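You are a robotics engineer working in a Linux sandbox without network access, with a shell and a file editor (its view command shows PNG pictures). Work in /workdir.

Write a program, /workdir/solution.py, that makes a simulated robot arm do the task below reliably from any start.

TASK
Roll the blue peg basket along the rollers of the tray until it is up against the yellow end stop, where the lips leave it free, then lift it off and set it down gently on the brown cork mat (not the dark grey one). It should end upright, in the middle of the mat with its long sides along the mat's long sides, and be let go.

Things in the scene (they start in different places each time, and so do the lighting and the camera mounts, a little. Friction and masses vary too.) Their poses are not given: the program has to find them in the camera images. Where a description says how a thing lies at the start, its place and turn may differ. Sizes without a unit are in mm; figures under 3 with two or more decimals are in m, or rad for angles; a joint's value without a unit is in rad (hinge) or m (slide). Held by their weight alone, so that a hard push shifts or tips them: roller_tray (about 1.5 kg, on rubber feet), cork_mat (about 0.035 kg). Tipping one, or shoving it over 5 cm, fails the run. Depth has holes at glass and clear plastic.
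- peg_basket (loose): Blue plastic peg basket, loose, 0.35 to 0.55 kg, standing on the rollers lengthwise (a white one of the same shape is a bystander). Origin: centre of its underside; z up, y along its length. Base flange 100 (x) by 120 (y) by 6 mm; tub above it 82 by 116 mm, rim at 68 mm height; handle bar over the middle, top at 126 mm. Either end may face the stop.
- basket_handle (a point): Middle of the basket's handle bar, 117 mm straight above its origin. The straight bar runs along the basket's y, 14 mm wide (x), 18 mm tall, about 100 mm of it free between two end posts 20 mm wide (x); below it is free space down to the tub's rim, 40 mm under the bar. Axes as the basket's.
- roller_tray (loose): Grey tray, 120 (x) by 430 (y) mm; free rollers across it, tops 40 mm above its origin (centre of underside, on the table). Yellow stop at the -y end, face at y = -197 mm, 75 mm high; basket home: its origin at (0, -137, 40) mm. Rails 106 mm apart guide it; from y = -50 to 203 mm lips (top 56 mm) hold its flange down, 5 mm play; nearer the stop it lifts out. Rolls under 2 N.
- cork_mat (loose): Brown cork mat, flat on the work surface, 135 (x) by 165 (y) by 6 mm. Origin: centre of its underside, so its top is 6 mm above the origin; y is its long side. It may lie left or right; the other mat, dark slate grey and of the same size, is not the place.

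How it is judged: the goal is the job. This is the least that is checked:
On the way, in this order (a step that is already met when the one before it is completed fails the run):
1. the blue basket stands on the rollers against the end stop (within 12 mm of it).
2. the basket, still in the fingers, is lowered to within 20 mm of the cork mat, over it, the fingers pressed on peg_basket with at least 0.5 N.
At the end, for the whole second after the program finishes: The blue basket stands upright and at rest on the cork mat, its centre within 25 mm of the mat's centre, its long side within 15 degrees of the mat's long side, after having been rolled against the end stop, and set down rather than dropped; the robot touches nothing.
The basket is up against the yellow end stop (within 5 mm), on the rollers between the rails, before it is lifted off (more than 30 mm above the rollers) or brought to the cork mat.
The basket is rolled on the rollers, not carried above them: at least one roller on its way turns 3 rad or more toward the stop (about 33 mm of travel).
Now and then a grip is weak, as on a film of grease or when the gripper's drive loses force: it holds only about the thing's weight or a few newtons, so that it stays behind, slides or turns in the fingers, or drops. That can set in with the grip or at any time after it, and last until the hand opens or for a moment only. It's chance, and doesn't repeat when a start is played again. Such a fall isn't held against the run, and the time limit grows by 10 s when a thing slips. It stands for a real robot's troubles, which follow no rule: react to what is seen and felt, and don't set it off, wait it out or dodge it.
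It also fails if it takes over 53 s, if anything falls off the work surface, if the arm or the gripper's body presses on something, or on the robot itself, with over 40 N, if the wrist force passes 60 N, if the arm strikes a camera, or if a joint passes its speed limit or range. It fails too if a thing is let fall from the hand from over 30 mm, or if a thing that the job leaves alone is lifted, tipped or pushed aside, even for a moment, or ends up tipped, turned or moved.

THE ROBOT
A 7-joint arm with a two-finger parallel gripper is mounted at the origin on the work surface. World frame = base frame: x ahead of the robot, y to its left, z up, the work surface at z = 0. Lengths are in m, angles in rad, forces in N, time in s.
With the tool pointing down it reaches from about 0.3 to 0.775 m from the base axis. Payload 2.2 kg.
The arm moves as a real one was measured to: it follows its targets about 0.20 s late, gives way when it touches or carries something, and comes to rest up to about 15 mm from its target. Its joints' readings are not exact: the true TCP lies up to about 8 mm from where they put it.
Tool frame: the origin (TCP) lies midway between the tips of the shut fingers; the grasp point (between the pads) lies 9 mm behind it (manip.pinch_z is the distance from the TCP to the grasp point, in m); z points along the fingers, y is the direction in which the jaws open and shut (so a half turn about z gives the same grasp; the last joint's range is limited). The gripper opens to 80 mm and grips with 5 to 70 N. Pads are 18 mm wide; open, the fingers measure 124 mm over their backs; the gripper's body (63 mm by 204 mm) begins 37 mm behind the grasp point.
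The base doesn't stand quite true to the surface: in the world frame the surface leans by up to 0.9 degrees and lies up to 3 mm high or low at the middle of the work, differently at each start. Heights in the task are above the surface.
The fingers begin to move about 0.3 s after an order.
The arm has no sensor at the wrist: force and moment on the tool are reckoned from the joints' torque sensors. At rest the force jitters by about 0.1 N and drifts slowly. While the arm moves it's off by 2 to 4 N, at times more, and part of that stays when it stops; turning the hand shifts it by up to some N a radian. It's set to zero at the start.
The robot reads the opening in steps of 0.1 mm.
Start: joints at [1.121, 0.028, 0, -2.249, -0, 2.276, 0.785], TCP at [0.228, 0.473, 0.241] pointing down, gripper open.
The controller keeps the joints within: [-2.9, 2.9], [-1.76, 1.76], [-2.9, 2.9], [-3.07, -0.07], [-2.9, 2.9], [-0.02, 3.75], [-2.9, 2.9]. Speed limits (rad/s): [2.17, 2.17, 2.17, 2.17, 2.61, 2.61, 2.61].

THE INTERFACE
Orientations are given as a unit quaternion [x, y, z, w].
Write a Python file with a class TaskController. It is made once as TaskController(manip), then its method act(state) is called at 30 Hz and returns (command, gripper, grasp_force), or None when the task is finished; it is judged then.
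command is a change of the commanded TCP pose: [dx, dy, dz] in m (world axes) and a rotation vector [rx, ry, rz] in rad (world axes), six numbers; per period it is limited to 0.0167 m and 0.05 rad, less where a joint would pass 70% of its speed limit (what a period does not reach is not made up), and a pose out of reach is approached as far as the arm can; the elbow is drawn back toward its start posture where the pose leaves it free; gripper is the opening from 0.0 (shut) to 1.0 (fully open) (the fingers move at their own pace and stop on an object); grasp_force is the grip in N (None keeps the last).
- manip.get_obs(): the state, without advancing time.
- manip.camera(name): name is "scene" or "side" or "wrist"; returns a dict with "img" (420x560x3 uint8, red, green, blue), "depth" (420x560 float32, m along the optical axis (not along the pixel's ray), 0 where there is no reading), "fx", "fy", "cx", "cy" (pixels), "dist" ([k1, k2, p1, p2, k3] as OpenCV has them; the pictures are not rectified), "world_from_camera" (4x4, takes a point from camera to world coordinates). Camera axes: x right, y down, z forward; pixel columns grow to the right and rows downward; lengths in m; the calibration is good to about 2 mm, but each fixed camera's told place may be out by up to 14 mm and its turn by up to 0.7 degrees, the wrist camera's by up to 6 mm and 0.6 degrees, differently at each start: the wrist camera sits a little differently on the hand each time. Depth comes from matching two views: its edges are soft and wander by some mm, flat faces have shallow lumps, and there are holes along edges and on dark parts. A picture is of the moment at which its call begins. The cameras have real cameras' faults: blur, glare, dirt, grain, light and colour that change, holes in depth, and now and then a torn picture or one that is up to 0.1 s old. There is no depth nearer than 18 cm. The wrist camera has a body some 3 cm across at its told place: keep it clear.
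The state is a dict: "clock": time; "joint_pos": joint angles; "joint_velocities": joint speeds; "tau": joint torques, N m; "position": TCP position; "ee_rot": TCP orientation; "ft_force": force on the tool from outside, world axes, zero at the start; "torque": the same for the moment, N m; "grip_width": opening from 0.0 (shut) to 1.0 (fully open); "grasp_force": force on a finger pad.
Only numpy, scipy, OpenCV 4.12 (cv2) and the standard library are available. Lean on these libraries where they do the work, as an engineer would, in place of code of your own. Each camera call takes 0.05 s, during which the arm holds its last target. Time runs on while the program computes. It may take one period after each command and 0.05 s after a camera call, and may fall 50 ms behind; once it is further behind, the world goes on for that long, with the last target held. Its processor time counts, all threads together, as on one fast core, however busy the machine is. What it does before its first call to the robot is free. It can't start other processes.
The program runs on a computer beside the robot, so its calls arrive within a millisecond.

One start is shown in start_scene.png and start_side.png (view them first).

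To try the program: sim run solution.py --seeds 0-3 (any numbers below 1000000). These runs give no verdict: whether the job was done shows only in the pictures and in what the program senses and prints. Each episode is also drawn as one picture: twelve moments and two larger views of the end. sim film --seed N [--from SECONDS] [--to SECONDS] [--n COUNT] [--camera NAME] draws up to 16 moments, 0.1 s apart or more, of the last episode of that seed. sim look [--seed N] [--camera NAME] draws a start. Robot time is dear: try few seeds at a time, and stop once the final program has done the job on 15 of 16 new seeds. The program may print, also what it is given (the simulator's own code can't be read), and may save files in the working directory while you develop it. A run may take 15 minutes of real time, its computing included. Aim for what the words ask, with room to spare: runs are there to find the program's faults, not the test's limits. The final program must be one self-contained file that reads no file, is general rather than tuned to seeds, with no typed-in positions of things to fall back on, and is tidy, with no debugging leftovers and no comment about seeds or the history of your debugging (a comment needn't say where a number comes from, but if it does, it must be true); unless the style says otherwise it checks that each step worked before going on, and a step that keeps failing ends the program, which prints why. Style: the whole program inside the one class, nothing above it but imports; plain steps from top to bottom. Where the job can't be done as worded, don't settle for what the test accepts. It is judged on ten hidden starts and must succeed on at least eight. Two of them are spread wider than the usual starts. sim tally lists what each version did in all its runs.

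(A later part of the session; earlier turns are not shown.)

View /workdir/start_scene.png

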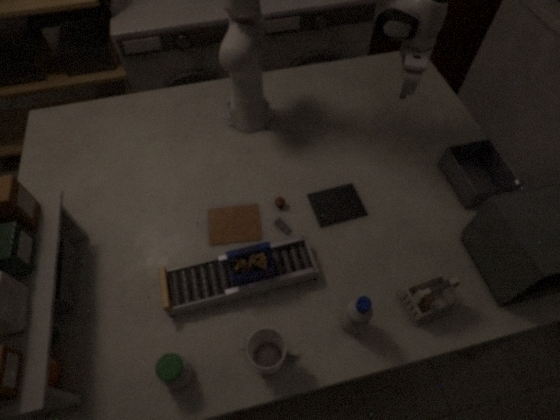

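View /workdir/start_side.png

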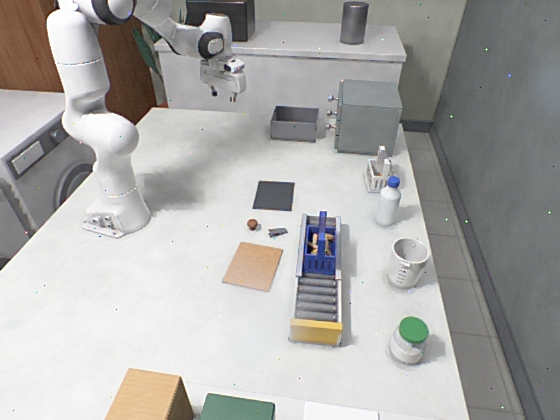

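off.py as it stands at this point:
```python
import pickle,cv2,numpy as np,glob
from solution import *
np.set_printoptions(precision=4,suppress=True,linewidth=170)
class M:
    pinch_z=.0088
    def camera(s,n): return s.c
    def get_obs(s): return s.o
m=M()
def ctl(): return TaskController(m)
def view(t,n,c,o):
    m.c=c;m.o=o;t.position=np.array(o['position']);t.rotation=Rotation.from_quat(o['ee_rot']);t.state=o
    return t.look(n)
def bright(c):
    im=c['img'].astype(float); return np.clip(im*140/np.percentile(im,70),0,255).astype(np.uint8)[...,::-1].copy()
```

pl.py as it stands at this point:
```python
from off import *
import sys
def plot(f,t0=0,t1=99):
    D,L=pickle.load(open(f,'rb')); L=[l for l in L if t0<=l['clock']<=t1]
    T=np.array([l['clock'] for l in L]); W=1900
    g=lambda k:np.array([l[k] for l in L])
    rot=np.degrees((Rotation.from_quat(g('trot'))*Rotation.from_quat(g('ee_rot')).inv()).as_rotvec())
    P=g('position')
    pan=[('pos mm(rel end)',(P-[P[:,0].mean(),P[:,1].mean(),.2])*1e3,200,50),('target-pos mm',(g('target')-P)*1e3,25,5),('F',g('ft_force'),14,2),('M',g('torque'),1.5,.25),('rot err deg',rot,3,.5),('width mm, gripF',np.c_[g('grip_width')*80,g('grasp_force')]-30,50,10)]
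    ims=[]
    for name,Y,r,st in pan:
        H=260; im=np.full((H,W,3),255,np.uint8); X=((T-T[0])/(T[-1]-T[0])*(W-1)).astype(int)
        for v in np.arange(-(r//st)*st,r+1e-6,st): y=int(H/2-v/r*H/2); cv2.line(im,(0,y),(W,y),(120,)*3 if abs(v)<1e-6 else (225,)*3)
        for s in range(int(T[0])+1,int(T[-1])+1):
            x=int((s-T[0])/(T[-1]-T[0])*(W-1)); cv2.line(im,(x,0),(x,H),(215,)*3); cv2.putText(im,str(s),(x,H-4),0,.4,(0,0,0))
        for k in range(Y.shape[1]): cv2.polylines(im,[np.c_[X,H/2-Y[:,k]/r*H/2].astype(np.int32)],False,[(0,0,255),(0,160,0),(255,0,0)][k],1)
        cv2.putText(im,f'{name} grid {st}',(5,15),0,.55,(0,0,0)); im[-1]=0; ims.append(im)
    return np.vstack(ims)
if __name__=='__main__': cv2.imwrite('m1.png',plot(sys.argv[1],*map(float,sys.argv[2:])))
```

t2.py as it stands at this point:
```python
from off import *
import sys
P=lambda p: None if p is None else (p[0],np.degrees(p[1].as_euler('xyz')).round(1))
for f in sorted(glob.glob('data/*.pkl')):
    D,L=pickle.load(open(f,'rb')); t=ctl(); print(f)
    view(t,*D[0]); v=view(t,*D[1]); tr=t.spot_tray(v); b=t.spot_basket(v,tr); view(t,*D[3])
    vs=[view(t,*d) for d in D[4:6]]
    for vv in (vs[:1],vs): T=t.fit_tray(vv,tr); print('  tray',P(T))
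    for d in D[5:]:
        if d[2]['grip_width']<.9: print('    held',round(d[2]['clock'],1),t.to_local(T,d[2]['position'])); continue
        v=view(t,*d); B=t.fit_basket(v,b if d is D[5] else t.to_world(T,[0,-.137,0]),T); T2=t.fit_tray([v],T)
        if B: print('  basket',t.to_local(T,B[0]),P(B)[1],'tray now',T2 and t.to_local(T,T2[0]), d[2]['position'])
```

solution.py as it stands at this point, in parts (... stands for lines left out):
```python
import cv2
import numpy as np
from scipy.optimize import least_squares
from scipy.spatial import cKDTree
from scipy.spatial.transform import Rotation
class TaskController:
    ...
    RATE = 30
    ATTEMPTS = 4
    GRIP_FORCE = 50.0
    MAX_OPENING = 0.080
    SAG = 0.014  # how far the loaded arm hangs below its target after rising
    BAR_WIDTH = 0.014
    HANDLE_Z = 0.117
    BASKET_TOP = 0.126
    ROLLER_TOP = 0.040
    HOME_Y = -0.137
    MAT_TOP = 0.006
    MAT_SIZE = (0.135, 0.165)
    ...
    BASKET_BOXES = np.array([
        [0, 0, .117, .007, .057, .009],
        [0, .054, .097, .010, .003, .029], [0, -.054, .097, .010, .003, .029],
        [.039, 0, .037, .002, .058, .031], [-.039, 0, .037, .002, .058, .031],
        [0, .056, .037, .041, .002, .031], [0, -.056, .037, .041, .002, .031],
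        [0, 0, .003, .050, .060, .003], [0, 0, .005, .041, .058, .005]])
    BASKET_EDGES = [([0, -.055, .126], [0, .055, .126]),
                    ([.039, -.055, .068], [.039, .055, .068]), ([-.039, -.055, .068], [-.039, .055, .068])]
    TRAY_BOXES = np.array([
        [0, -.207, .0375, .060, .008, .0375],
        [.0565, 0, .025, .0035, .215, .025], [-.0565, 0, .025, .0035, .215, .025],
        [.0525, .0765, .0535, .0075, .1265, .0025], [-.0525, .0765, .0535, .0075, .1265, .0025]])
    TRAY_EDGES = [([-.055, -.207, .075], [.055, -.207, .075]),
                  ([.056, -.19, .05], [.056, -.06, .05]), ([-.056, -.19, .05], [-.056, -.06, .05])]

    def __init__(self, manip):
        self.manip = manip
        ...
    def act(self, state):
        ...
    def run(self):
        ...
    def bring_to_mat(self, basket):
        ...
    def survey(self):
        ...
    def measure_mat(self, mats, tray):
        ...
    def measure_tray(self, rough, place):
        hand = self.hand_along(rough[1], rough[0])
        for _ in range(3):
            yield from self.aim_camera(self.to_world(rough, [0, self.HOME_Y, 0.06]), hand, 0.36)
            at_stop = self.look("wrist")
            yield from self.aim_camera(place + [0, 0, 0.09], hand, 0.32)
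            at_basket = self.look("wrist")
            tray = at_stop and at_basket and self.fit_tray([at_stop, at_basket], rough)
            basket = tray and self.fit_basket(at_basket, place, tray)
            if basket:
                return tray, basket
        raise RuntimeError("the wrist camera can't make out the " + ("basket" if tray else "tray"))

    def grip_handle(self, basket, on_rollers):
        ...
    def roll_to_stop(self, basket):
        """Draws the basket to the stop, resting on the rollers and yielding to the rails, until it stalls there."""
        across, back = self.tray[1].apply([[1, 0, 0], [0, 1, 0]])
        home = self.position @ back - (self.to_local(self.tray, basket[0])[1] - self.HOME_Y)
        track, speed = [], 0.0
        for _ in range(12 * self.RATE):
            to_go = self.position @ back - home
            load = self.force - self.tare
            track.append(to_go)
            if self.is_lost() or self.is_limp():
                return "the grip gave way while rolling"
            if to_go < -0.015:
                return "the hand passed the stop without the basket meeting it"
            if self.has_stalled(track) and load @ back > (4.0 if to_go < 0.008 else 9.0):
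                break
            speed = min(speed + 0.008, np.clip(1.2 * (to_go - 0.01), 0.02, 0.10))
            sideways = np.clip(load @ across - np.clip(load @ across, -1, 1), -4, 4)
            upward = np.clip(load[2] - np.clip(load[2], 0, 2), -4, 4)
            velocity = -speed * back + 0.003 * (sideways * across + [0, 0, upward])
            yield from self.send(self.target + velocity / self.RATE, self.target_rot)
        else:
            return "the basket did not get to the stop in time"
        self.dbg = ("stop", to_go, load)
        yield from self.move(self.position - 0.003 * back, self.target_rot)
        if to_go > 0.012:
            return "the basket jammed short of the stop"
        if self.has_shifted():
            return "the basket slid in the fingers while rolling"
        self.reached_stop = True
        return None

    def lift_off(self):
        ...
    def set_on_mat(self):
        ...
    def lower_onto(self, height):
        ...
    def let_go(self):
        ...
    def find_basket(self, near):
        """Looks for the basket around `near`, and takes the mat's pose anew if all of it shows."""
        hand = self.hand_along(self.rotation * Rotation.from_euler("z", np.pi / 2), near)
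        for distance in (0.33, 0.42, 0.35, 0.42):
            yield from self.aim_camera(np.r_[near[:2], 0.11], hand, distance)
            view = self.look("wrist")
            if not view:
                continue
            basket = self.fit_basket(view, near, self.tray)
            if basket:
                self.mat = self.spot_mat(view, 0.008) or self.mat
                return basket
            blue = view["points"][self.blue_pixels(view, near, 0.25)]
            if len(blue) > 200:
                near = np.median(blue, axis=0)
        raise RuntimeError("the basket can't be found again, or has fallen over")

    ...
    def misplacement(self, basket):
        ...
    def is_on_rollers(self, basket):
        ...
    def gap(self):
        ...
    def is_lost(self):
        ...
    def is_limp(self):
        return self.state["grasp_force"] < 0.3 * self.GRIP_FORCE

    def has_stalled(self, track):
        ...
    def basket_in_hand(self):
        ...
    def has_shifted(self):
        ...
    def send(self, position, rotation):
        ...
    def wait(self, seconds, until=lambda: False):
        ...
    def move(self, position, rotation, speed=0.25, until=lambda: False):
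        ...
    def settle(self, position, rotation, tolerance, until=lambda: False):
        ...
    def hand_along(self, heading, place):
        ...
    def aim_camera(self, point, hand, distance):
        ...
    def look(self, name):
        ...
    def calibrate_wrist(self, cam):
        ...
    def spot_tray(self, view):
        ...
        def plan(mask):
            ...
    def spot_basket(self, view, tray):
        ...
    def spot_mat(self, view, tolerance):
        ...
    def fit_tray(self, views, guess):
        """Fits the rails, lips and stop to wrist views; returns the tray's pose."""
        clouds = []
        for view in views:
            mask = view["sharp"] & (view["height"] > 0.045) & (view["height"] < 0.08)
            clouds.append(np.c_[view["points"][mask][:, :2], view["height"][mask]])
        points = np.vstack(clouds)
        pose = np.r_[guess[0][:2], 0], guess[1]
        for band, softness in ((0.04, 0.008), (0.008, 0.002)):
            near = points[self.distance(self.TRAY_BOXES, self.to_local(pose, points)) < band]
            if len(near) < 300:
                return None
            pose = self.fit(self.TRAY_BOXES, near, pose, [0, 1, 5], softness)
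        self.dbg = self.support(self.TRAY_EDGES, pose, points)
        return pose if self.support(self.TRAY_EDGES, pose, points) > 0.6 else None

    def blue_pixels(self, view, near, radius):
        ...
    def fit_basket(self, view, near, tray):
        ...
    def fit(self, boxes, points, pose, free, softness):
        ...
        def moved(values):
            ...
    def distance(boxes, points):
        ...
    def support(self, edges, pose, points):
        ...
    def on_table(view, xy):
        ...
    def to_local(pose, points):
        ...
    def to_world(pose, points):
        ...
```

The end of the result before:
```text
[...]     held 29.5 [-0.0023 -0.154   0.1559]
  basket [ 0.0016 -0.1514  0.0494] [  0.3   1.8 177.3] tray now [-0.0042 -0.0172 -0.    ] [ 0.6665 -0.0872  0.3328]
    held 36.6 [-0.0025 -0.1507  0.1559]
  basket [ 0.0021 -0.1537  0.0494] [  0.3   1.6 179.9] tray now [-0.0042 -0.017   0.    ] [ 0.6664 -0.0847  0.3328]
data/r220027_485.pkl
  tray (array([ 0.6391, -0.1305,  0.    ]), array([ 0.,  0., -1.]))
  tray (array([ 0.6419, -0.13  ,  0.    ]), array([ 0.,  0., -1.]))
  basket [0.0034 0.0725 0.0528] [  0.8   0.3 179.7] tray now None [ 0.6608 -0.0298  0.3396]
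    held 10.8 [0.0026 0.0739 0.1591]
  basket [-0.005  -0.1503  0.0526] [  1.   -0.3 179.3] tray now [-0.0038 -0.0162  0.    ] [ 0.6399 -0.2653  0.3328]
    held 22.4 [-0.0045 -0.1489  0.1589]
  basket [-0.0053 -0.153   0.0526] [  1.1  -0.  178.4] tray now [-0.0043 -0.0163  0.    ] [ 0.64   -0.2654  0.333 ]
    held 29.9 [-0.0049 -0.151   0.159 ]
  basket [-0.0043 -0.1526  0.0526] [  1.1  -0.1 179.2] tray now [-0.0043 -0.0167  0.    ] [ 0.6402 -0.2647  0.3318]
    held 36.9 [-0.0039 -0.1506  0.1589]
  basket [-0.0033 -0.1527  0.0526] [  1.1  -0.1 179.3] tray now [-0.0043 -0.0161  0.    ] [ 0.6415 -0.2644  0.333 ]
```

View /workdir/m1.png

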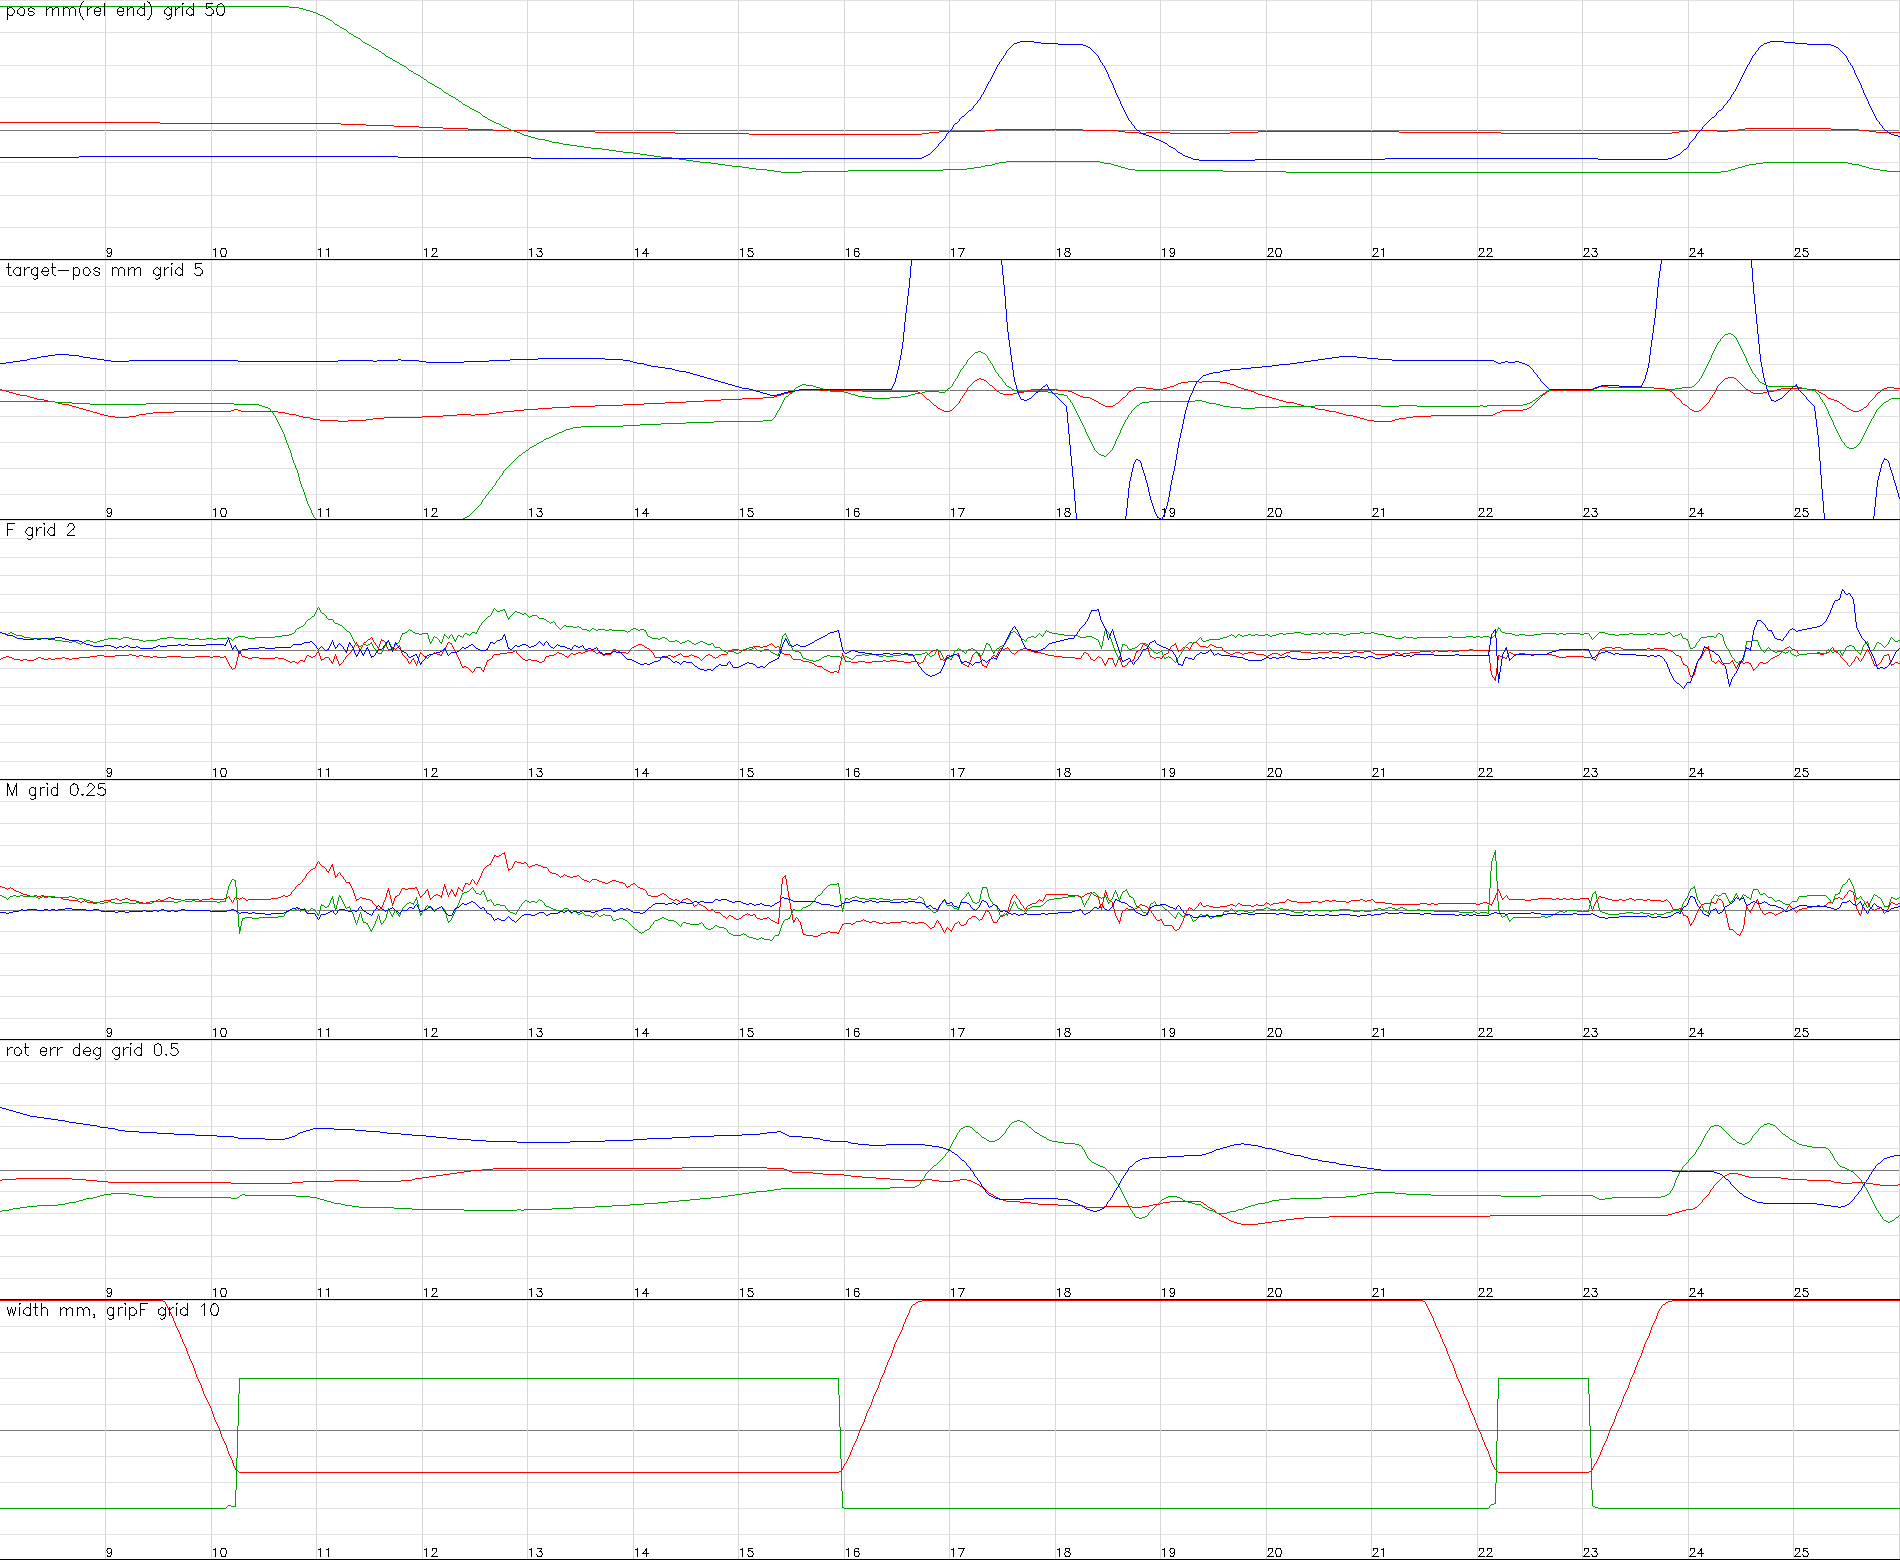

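```bash
cd /workdir; cat > edit4.py <<'E'
s=open('solution.py').read()
def rep(a,b):
    global s
    assert s.count(a)==1,a
    s=s.replace(a,b)
rep('''        pose = np.r_[guess[0][:2], 0], guess[1]
        for band, softness in ((0.04, 0.008), (0.008, 0.002)):
''','''        pose = np.r_[guess[0][:2], 0], guess[1]
        x, y, z = (self.to_local(pose, points) - self.TRAY_BOXES[0, :3] * [1, 1, 0]).T
        stop_top = (np.abs(x) < 0.09) & (np.abs(y) < 0.06) & (np.abs(z - self.STOP_TOP) < 0.003)
        if stop_top.sum() < 100:
            return None
        pose = self.to_world(pose, [np.percentile(x[stop_top], [5, 95]).mean(), np.median(y[stop_top]), 0]), pose[1]
        for band, softness in ((0.02, 0.004), (0.006, 0.002)):
''')
rep('''        self.dbg = self.support(self.TRAY_EDGES, pose, points)
        return pose if self.support(self.TRAY_EDGES, pose, points) > 0.6 else None
''','''        self.dbg = ("tray", [self.support([edge], pose, points) for edge in self.TRAY_EDGES])
        return pose if all(self.support([edge], pose, points) > 0.5 for edge in self.TRAY_EDGES) else None
''')
rep("    HOME_Y =","    STOP_TOP = 0.075\n    HOME_Y =")
rep('''        [0, -.207, .0375, .060, .008, .0375],
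''','''        [0, -.207, .0375, .060, .008, .0375], [0, .209, .025, .060, .006, .025],
''')
rep('''                self.mat = self.spot_mat(view, 0.008) or self.mat
''','''                self.mat = self.spot_mat(view, 0.008) or self.mat
                self.tray = self.fit_tray([view], self.tray) or self.tray
''')
rep("and takes the mat's pose anew if all of it shows","and measures the mat and the tray anew if enough of them shows")
rep('''        track, speed = [], 0.0
''','''        yield from self.move(self.target - [0, 0, 0.004], self.target_rot)
        track, speed = [], 0.0
''')
rep("np.clip(load[2], 0, 2)","np.clip(load[2], 0.5, 2.5)")
open('solution.py','w').write(s)
E
python3 edit4.py; python3 t2.py; python3 - <<'E'
from off import *
import itertools
# robustness of the tray fit to a poor first guess
for f in sorted(glob.glob('data/*.pkl')):
    D,L=pickle.load(open(f,'rb')); t=ctl(); view(t,*D[0]); tr=t.spot_tray(view(t,*D[1])); vs=[view(t,*d) for d in D[4:6]]; T=t.fit_tray(vs,tr); E=[]
    for dx,dy,da in itertools.product((-.03,.03),(-.035,.035),(-.06,.06)):
        G=t.fit_tray(vs,(T[0]+[dx,dy,0],T[1]*Rotation.from_euler('z',da))); E.append(np.r_[t.to_local(T,G[0])[:2]*1e3,np.degrees((G[1]*T[1].inv()).as_rotvec()[2])] if G else [99]*3)
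    print(np.abs(E).max(0))
E
```

```text
data/r220004_855.pkl
  tray (array([ 0.6396, -0.0113,  0.    ]), array([0. , 0. , 4.7]))
  tray (array([ 0.6424, -0.0107,  0.    ]), array([0. , 0. , 4.3]))
  basket [0.0011 0.0651 0.0451] [   0.7    0.3 -174.8] tray now None [0.639  0.0595 0.3376]
    held 11.0 [-0.0005  0.0665  0.1516]
    held 15.3 [-0.0071 -0.1342  0.1516]
    held 16.2 [-0.0068 -0.1343  0.1603]
data/r220007_492.pkl
  tray (array([ 0.6886, -0.0871,  0.    ]), array([0. , 0. , 4.3]))
  tray (array([ 0.6898, -0.0871,  0.    ]), array([0. , 0. , 4.1]))
  basket [0.0012 0.1243 0.0443] [   0.4    0.6 -175.7] tray now None [0.6758 0.0599 0.3348]
    held 11.1 [0.0001 0.1252 0.1506]
    held 16.6 [-0.0058 -0.1354  0.1526]
    held 17.5 [-0.0045 -0.1354  0.1611]
data/r220023_514.pkl
  tray (array([0.6665, 0.0364, 0.    ]), array([ 0. ,  0. , -2.4]))
  tray (array([0.6707, 0.0364, 0.    ]), array([ 0. ,  0. , -3.4]))
  basket [0.0015 0.1159 0.053 ] [ -0.    2.  177.9] tray now None [0.662  0.1764 0.3434]
    held 10.5 [-0.0023  0.116   0.1594]
  basket [ 0.0006 -0.1397  0.0493] [  0.3   1.2 177.3] tray now None [ 0.6649 -0.0854  0.3328]
    held 22.4 [-0.0026 -0.1392  0.1559]
  basket [ 0.0015 -0.1399  0.0494] [  0.3   1.7 177.4] tray now None [ 0.6664 -0.0874  0.3329]
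    held 29.5 [-0.0025 -0.1393  0.1559]
  basket [ 0.0013 -0.1368  0.0494] [  0.3   1.8 177.3] tray now None [ 0.6665 -0.0872  0.3328]
    held 36.6 [-0.0028 -0.1361  0.1559]
  basket [ 0.0019 -0.139   0.0494] [  0.3   1.6 179.9] tray now None [ 0.6664 -0.0847  0.3328]
data/r220027_485.pkl
  tray (array([ 0.6375, -0.1455,  0.    ]), array([ 0. ,  0. , -0.6]))
  tray (array([ 0.6416, -0.145 ,  0.    ]), array([ 0. ,  0. , -1.2]))
  basket [0.0033 0.0875 0.0528] [  0.8   0.3 179.7] tray now None [ 0.6608 -0.0298  0.3396]
    held 10.8 [0.0024 0.0889 0.1591]
  basket [-0.0046 -0.1353  0.0526] [  1.   -0.3 179.3] tray now [-0.0042 -0.0023  0.    ] [ 0.6399 -0.2653  0.3328]
    held 22.4 [-0.0041 -0.1339  0.1589]
  basket [-0.0049 -0.138   0.0526] [  1.1  -0.  178.4] tray now None [ 0.64   -0.2654  0.333 ]
    held 29.9 [-0.0045 -0.136   0.159 ]
  basket [-0.0039 -0.1376  0.0526] [  1.1  -0.1 179.2] tray now None [ 0.6402 -0.2647  0.3318]
    held 36.9 [-0.0035 -0.1356  0.1589]
  basket [-0.0029 -0.1377  0.0526] [  1.1  -0.1 179.3] tray now None [ 0.6415 -0.2644  0.333 ]
[0.4818 0.0383 0.0628]
[0.2829 0.0838 0.2066]
[0.4    0.1743 0.1622]
[0.2197 0.1555 0.2102]
```

```bash
cd /workdir; python3 - <<'E'
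s=open('solution.py').read()
s=s.replace('''                self.tray = self.fit_tray([view], self.tray) or self.tray
''','').replace("and measures the mat and the tray anew if enough of them shows","and takes the mat's pose anew if all its corners show").replace("4.0 if to_go < 0.008","4.0 if to_go < 0.005")
open('solution.py','w').write(s)
E
mv data/* old; cat solution.py wrap.txt > dev.py; sim run dev.py --seeds 10-17 | grep -v drawn
```

```text
seed 10: ran (26.25 s, 0.58 s of it while the program computed)
  peaks (forces smoothed over 0.04 s; joint_speed as a share of its limit): {'wrist_N': 6.08, 'joint_speed': 0.46}
  printed:
      5.6 tray [1. 1. 1.]
      14.8 stop -0.0029 [-1.1398  5.8594  1.8443]
      15.1 match 0.9532 -1 0
      15.9 match 0.9612 0 0
      22.1 land 0.0006 6.1657
      24.8 final [-0.0057 -0.0033  0.0001] 0.374 0.7382
    Done: the basket stands on the cork mat.
    log data/r220121_92.pkl
seed 11: ran (33.57 s, 0.68 s of it while the program computed)
  peaks (forces smoothed over 0.04 s; joint_speed as a share of its limit): {'wrist_N': 5.32, 'joint_speed': 0.45}
  printed:
      5.5 tray [1. 1. 1.]
    At 13.4 s: the grip gave way while rolling.
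      23.1 stop -0.0021 [1.3873 4.4285 0.8915]
      23.4 match 0.9101 1 -1
      24.3 match 0.9083 0 0
      29.4 land 0.0064 8.7622
      32.1 final [ 0.0089 -0.0046  0.0005] 0.7635 1.2155
    Done: the basket stands on the cork mat.
    log data/r220130_111.pkl
seed 12: ran (25.67 s, 0.51 s of it while the program computed)
  peaks (forces smoothed over 0.04 s; joint_speed as a share of its limit): {'wrist_N': 5.35, 'joint_speed': 0.4}
  printed:
      5.8 tray [1. 1. 1.]
      14.7 stop -0.0019 [-0.444   6.2067  2.6127]
      15.0 match 0.9592 -1 0
      15.9 match 0.9464 -1 0
      21.5 land -0.0004 4.1405
      24.3 final [ 0.0063 -0.0008 -0.0002] 0.5517 0.7552
    Done: the basket stands on the cork mat.
    log data/r220120_960.pkl
seed 13: ran (35.59 s, 0.53 s of it while the program computed)
  peaks (forces smoothed over 0.04 s; joint_speed as a share of its limit): {'wrist_N': 7.52, 'joint_speed': 0.37}
  printed:
      6.2 tray [1. 1. 1.]
    At 19.5 s: the hand passed the stop without the basket meeting it.
      25.0 stop -0.0033 [0.595  4.2466 1.1169]
      25.3 match 0.9894 0 0
      26.1 match 0.9872 0 -1
      31.4 land -0.0014 9.2146
      34.1 final [ 0.0079  0.0029 -0.0003] 1.2614 0.6889
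    Done: the basket stands on the cork mat.
    log data/r220137_448.pkl
seed 14: ran (25.63 s, 0.5 s of it while the program computed)
  peaks (forces smoothed over 0.04 s; joint_speed as a share of its limit): {'wrist_N': 5.01, 'joint_speed': 0.5}
  printed:
      5.9 tray [1. 1. 1.]
      15.1 stop -0.0004 [-0.5341  4.2405  1.5361]
      15.4 match 0.9308 -1 0
      16.3 match 0.9354 0 0
      21.5 land -0.0003 6.4342
      24.2 final [-0.0067  0.0011  0.0001] 0.7961 1.3465
    Done: the basket stands on the cork mat.
    log data/r220152_720.pkl
seed 15: ran (24.55 s, 0.52 s of it while the program computed)
  peaks (forces smoothed over 0.04 s; joint_speed as a share of its limit): {'wrist_N': 6.35, 'joint_speed': 0.38}
  printed:
      5.3 tray [1. 1. 1.]
      14.3 stop -0.0043 [-0.9947  4.349   0.0097]
      14.6 match 0.9665 0 -1
      15.5 match 0.9626 -1 0
      20.3 land 0.0001 6.9999
      23.1 final [0.0058 0.0002 0.0001] 0.3064 1.2169
    Done: the basket stands on the cork mat.
    log data/r220151_3.pkl
seed 16: ran (26.19 s, 0.49 s of it while the program computed)
  peaks (forces smoothed over 0.04 s; joint_speed as a share of its limit): {'wrist_N': 4.81, 'joint_speed': 0.41}
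  printed:
      6.2 tray [1. 1. 1.]
      14.7 stop -0.0004 [-0.6009  4.1846  2.4474]
      15.0 match 0.9307 -1 -1
      15.9 match 0.9487 -1 0
      22.0 land 0.0002 6.1915
      24.7 final [ 0.0069 -0.0009  0.0002] 0.6909 1.5898
    Done: the basket stands on the cork mat.
    log data/r220162_858.pkl
seed 17: ran (25.86 s, 0.46 s of it while the program computed)
  peaks (forces smoothed over 0.04 s; joint_speed as a share of its limit): {'wrist_N': 6.38, 'joint_speed': 0.4}
  printed:
      5.7 tray [1. 1. 1.]
      14.8 stop -0.0028 [-2.0022  5.7228  2.4606]
      15.1 match 0.9349 -1 0
      16.0 match 0.9516 -1 0
      21.7 land 0.0003 6.4609
      24.4 final [0.0088 0.0027 0.0006] 1.1868 1.8093
    Done: the basket stands on the cork mat.
    log data/r220169_782.pkl
8 run
```

```bash
cd /workdir; python3 pl.py data/*_111.pkl 9; cp m1.png m2.png; python3 pl.py data/*_448.pkl 9; python3 - <<'E'
from off import *
for f in sorted(glob.glob('data/*.pkl')):
    D,L=pickle.load(open(f,'rb')); t=ctl(); view(t,*D[0]); m0=t.spot_mat(view(t,*D[3]),.012); v=view(t,*D[-1]); m1=t.spot_mat(v,.008)
    B=t.fit_basket(v,m0[0],(np.array([9,9,0]),Rotation.identity()))
    lo=[l for l in L if 'set_on_mat/lower' in l['where']]; se=[l for l in L if 'set_on_mat/settle' in l['where']]
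    print(f,'mat2-mat1',m1 and (m1[0]-m0[0])*1e3,'basket-mat1',(B[0]-m0[0])*1e3,'tcp start',(lo[0]['position']-m0[0])*1e3,'end',(lo[-1]['position']-m0[0])*1e3,len(se)/30,len(lo)/30)
E
```

View /workdir/m2.png

View /workdir/m1.png

```text
data/r220120_960.pkl mat2-mat1 [ 0.245  -1.5474 -0.2908] basket-mat1 [ 6.5184 -2.1547 -0.4861] tcp start [ -1.4839  -0.1527 122.7032] end [  1.4646   0.0554 105.8752] 0.7333333333333333 1.6
data/r220121_92.pkl mat2-mat1 [ 0.1566 -1.6455  0.3025] basket-mat1 [5.9168 1.5159 0.3853] tcp start [ -2.8353  -1.3093 123.9086] end [  1.3841   0.0272 106.8613] 0.7333333333333333 1.5
data/r220130_111.pkl mat2-mat1 [ 0.7799 -1.0746 -0.1485] basket-mat1 [ 9.7398 -5.511   0.316 ] tcp start [ -1.5407  -9.8457 119.6183] end [  1.7318  -7.687  106.3574] 0.6666666666666666 1.2333333333333334
data/r220137_448.pkl mat2-mat1 [-0.665  -1.5126 -0.4709] basket-mat1 [ 6.884   2.2741 -0.8155] tcp start [ -3.3121   0.1326 124.2549] end [  1.1425   0.4684 104.861 ] 0.6333333333333333 1.6
data/r220151_3.pkl mat2-mat1 [ 0.2119 -2.0782 -0.35  ] basket-mat1 [ 5.9154 -1.1911 -0.2677] tcp start [ -3.3245  -0.2879 124.4821] end [  0.7778   0.6012 106.289 ] 0.6333333333333333 1.5333333333333334
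data/r220152_720.pkl mat2-mat1 [-0.1346 -1.13   -0.5328] basket-mat1 [ 6.4488 -2.9631 -0.4796] tcp start [ -2.9496  -0.0542 123.6405] end [  1.2046   0.2278 105.9677] 0.6 1.5333333333333334
data/r220162_858.pkl mat2-mat1 [ 0.8853 -0.3389 -0.2478] basket-mat1 [ 7.7822 -0.6854 -0.0004] tcp start [ -2.6894  -0.6091 123.522 ] end [  0.6991  -0.4168 106.4998] 0.6 1.5333333333333334
data/r220169_782.pkl mat2-mat1 [ 0.0671 -1.0865 -0.4517] basket-mat1 [8.6838 2.0279 0.148 ] tcp start [ -3.0403  -0.7354 124.2508] end [  1.8654   0.3405 106.515 ] 0.6666666666666666 1.5
```

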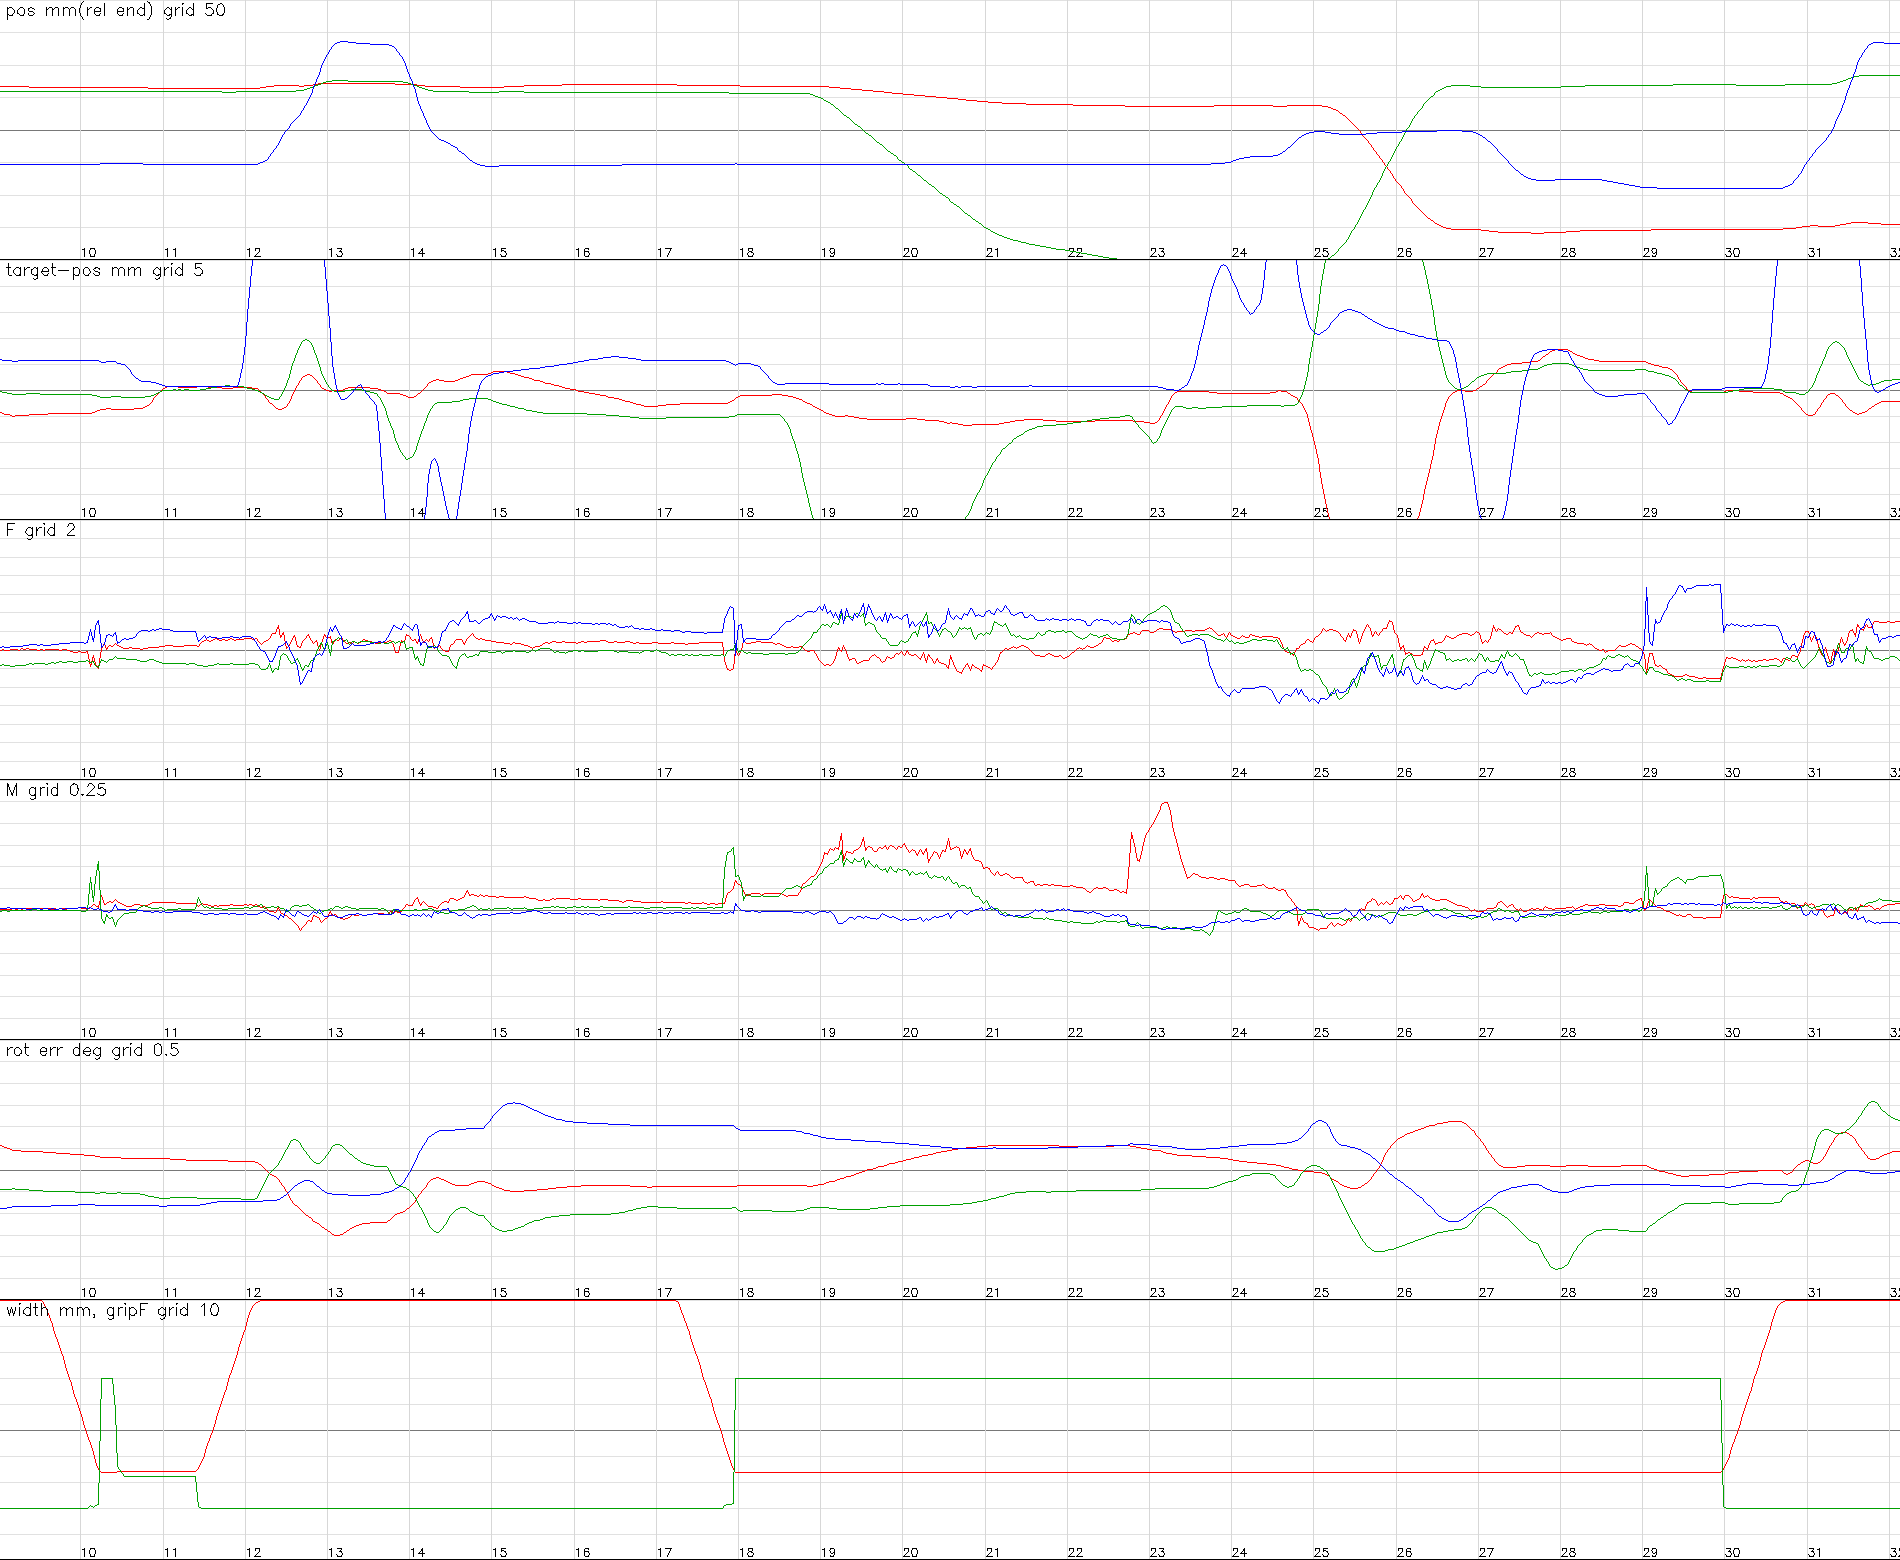

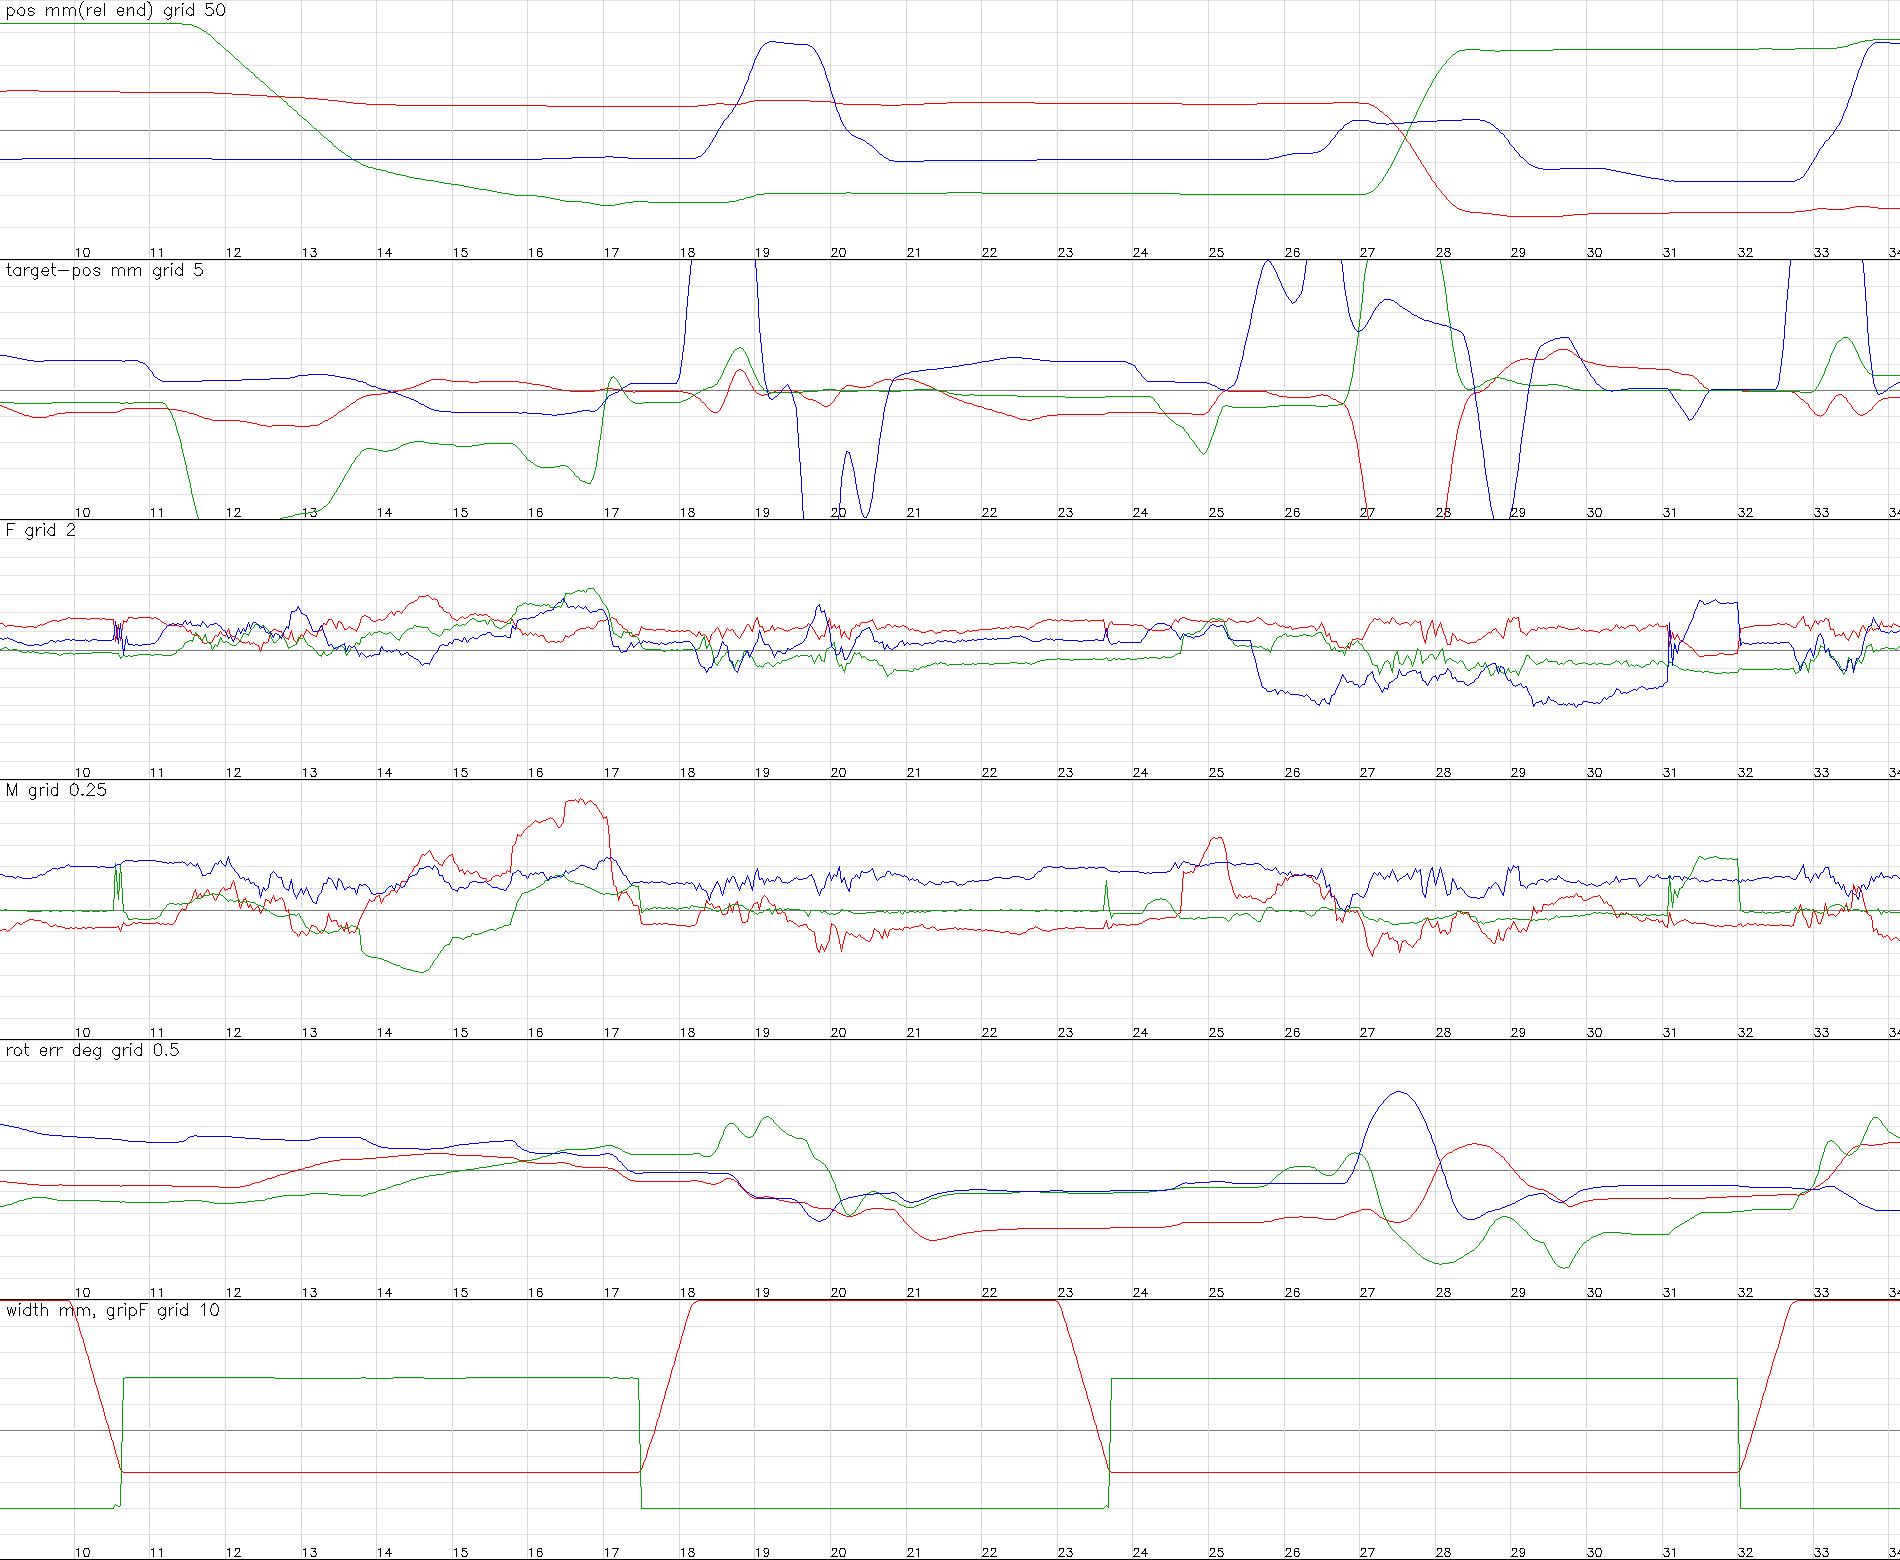

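```bash
cd /workdir; python3 - <<'E'
s=open('solution.py').read()
s=s.replace('''                self.mat = self.spot_mat(view, 0.008) or self.mat
''','''                if np.linalg.norm((basket[0] - self.mat[0])[:2]) < 0.12:
                    self.mat = self.spot_mat(view, 0.008) or self.mat
''').replace("and takes the mat's pose anew if all its corners show","and measures the mat again if the basket may have shifted it").replace("< 0.3 * self.GRIP_FORCE","< 0.6 * self.GRIP_FORCE")
s=s.replace('''            if basket:
                if np''','''            if basket:
                self.dbg = ("found", self.to_local(self.tray, basket[0]), basket[1].as_euler("xyz", degrees=True))
                if np''')
open('solution.py','w').write(s)
E
cat > drop.txt <<'E'
Logged = TaskController
class TaskController(Logged):
    n=None
    def act(s, st):
        r=Logged.act(s, st)
        if r is None: return r
        if s.n is None and 'set_on_mat' in s.L[-1]['where']:
            s.n=0; s.at=DELAYS[int(s.L[0]['tau'][0]*1e6)%len(DELAYS)]; print('drop delay',s.at)
        if s.n is not None:
            s.n+=1
            if s.at<=s.n<s.at+7: r=(r[0],0.3,r[2])
        return r
DELAYS=[3,7,9,11,13,16,22]
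E
mv data/* old; cat solution.py wrap.txt drop.txt > dev.py; sim run dev.py --seeds 20-25 | grep -v -e drawn -e match
```

```text
seed 20: ran (42.33 s, 1.28 s of it while the program computed)
  peaks (forces smoothed over 0.04 s; joint_speed as a share of its limit): {'wrist_N': 5.84, 'joint_speed': 0.58}
  printed:
      6.2 tray [1. 1. 1.]
      15.3 found [-0.0014 -0.078   0.0517] [   1.8266    1.081  -179.5163]
    At 15.3 s: the grip gave way while rolling.
      22.9 stop -0.0016 [-1.2594  5.4551  1.8868]
    drop delay 7
      25.6 land 0.0999 0.0
      27.9 found [-0.0433 -0.1103  0.0615] [  2.373   -7.9333 176.391 ]
    At 27.9 s: the basket dropped on the way to the mat.
      38.1 land 0.0037 6.8196
      40.9 found [-0.1922 -0.0466  0.0147] [  1.7731   1.1929 176.4091]
      40.9 final [-0.0046  0.0069  0.0003] 2.0438 2.137
    Done: the basket stands on the cork mat.
    log data/r220254_341.pkl
seed 21: ran (41.41 s, 0.56 s of it while the program computed)
  peaks (forces smoothed over 0.04 s; joint_speed as a share of its limit): {'wrist_N': 8.52, 'joint_speed': 0.62}
  printed:
      6.8 tray [1. 1. 1.]
      15.7 stop -0.0017 [0.1678 4.1258 2.2699]
    drop delay 22
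      19.0 land 0.0944 0.0
      21.3 found [-0.2437 -0.0981  0.0148] [  1.2704   0.7871 176.6453]
    At 21.3 s: the basket dropped on the way to the mat.
      28.3 found [-0.2379 -0.0949  0.016 ] [  1.3757   0.2608 178.3002]
    At 28.3 s: the basket stayed behind at the lift.
      37.2 land 0.0003 7.2357
      40.0 found [-0.1907 -0.1331  0.016 ] [   1.351     0.5511 -175.8837]
      40.0 final [ 0.0038 -0.0035  0.0001] 1.3878 1.4591
    Done: the basket stands on the cork mat.
    log data/r220256_115.pkl
seed 22: ran (49.89 s, 0.62 s of it while the program computed)
  peaks (forces smoothed over 0.04 s; joint_speed as a share of its limit): {'wrist_N': 10.77, 'joint_speed': 0.49}
  printed:
      6.6 tray [1. 1. 1.]
      20.7 found [-0.0033 -0.1496  0.0441] [   0.9386    0.5248 -176.9484]
    At 20.7 s: the hand passed the stop without the basket meeting it.
      26.3 stop -0.0148 [1.0242 4.1563 2.67  ]
    drop delay 3
      28.9 land 0.0981 0.0
      31.2 found [-0.0021 -0.1311  0.0448] [   0.1968    0.7958 -176.9374]
    At 31.2 s: the basket dropped on the way to the mat.
      38.0 stop -0.011 [-0.641   6.7671  2.8599]
      45.7 land 0.0011 6.6655
      48.4 found [-0.137   0.3931  0.0079] [ -0.3982   0.2697 174.069 ]
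      48.4 final [-0.0062  0.0004 -0.0004] 0.4953 0.481
    Done: the basket stands on the cork mat.
    log data/r220260_251.pkl
seed 23: ran (47.08 s, 6.66 s of it while the program computed)
  peaks (forces smoothed over 0.04 s; joint_speed as a share of its limit): {'wrist_N': 6.04, 'joint_speed': 0.64}
  printed:
      6.2 tray [1. 1. 1.]
      15.7 stop -0.0006 [0.0682 5.1794 2.8677]
    drop delay 22
      19.0 land 0.1 0.0
      21.2 found [-0.2094  0.0247  0.0196] [  2.5689 -22.5107 172.7764]
    At 21.2 s: the basket dropped on the way to the mat.
      29.8 found [-0.2287  0.0276  0.0115] [ -0.3302 -28.382  171.8472]
    At 29.8 s: the fingers did not close on the handle bar.
    Giving up: the basket can't be found again, or has fallen over
    log data/r220263_197.pkl
seed 24: ran (39.98 s, 0.55 s of it while the program computed)
  peaks (forces smoothed over 0.04 s; joint_speed as a share of its limit): {'wrist_N': 5.59, 'joint_speed': 0.5}
  printed:
      6.6 tray [1. 1. 1.]
      14.5 stop -0.0017 [-0.8611  4.6517  2.0007]
    drop delay 16
      17.5 land 0.102 0.0
      19.8 found [-0.164  -0.1482  0.0064] [ -0.3406  -1.2437 156.7332]
    At 19.8 s: the basket dropped on the way to the mat.
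      27.0 found [-0.1552 -0.1488  0.0065] [ -0.5601   0.8999 156.8546]
    At 27.0 s: the basket dropped at the lift.
      35.8 land -0.0009 6.0548
      38.5 found [-0.1983 -0.1869  0.0059] [ -0.0581   1.2274 179.3094]
      38.5 final [-0.0034  0.0021 -0.0001] 0.4521 1.2288
    Done: the basket stands on the cork mat.
    log data/r220311_914.pkl
seed 25: ran (27.77 s, 4.92 s of it while the program computed)
  peaks (forces smoothed over 0.04 s; joint_speed as a share of its limit): {'wrist_N': 6.44, 'joint_speed': 0.4}
  printed:
      6.4 tray [1. 1. 1.]
      14.0 stop -0.0006 [-1.6625  4.2462  1.3043]
    drop delay 9
      16.9 land 0.1008 0.0
    Giving up: the basket can't be found again, or has fallen over
    log data/r220292_266.pkl
6 run
```

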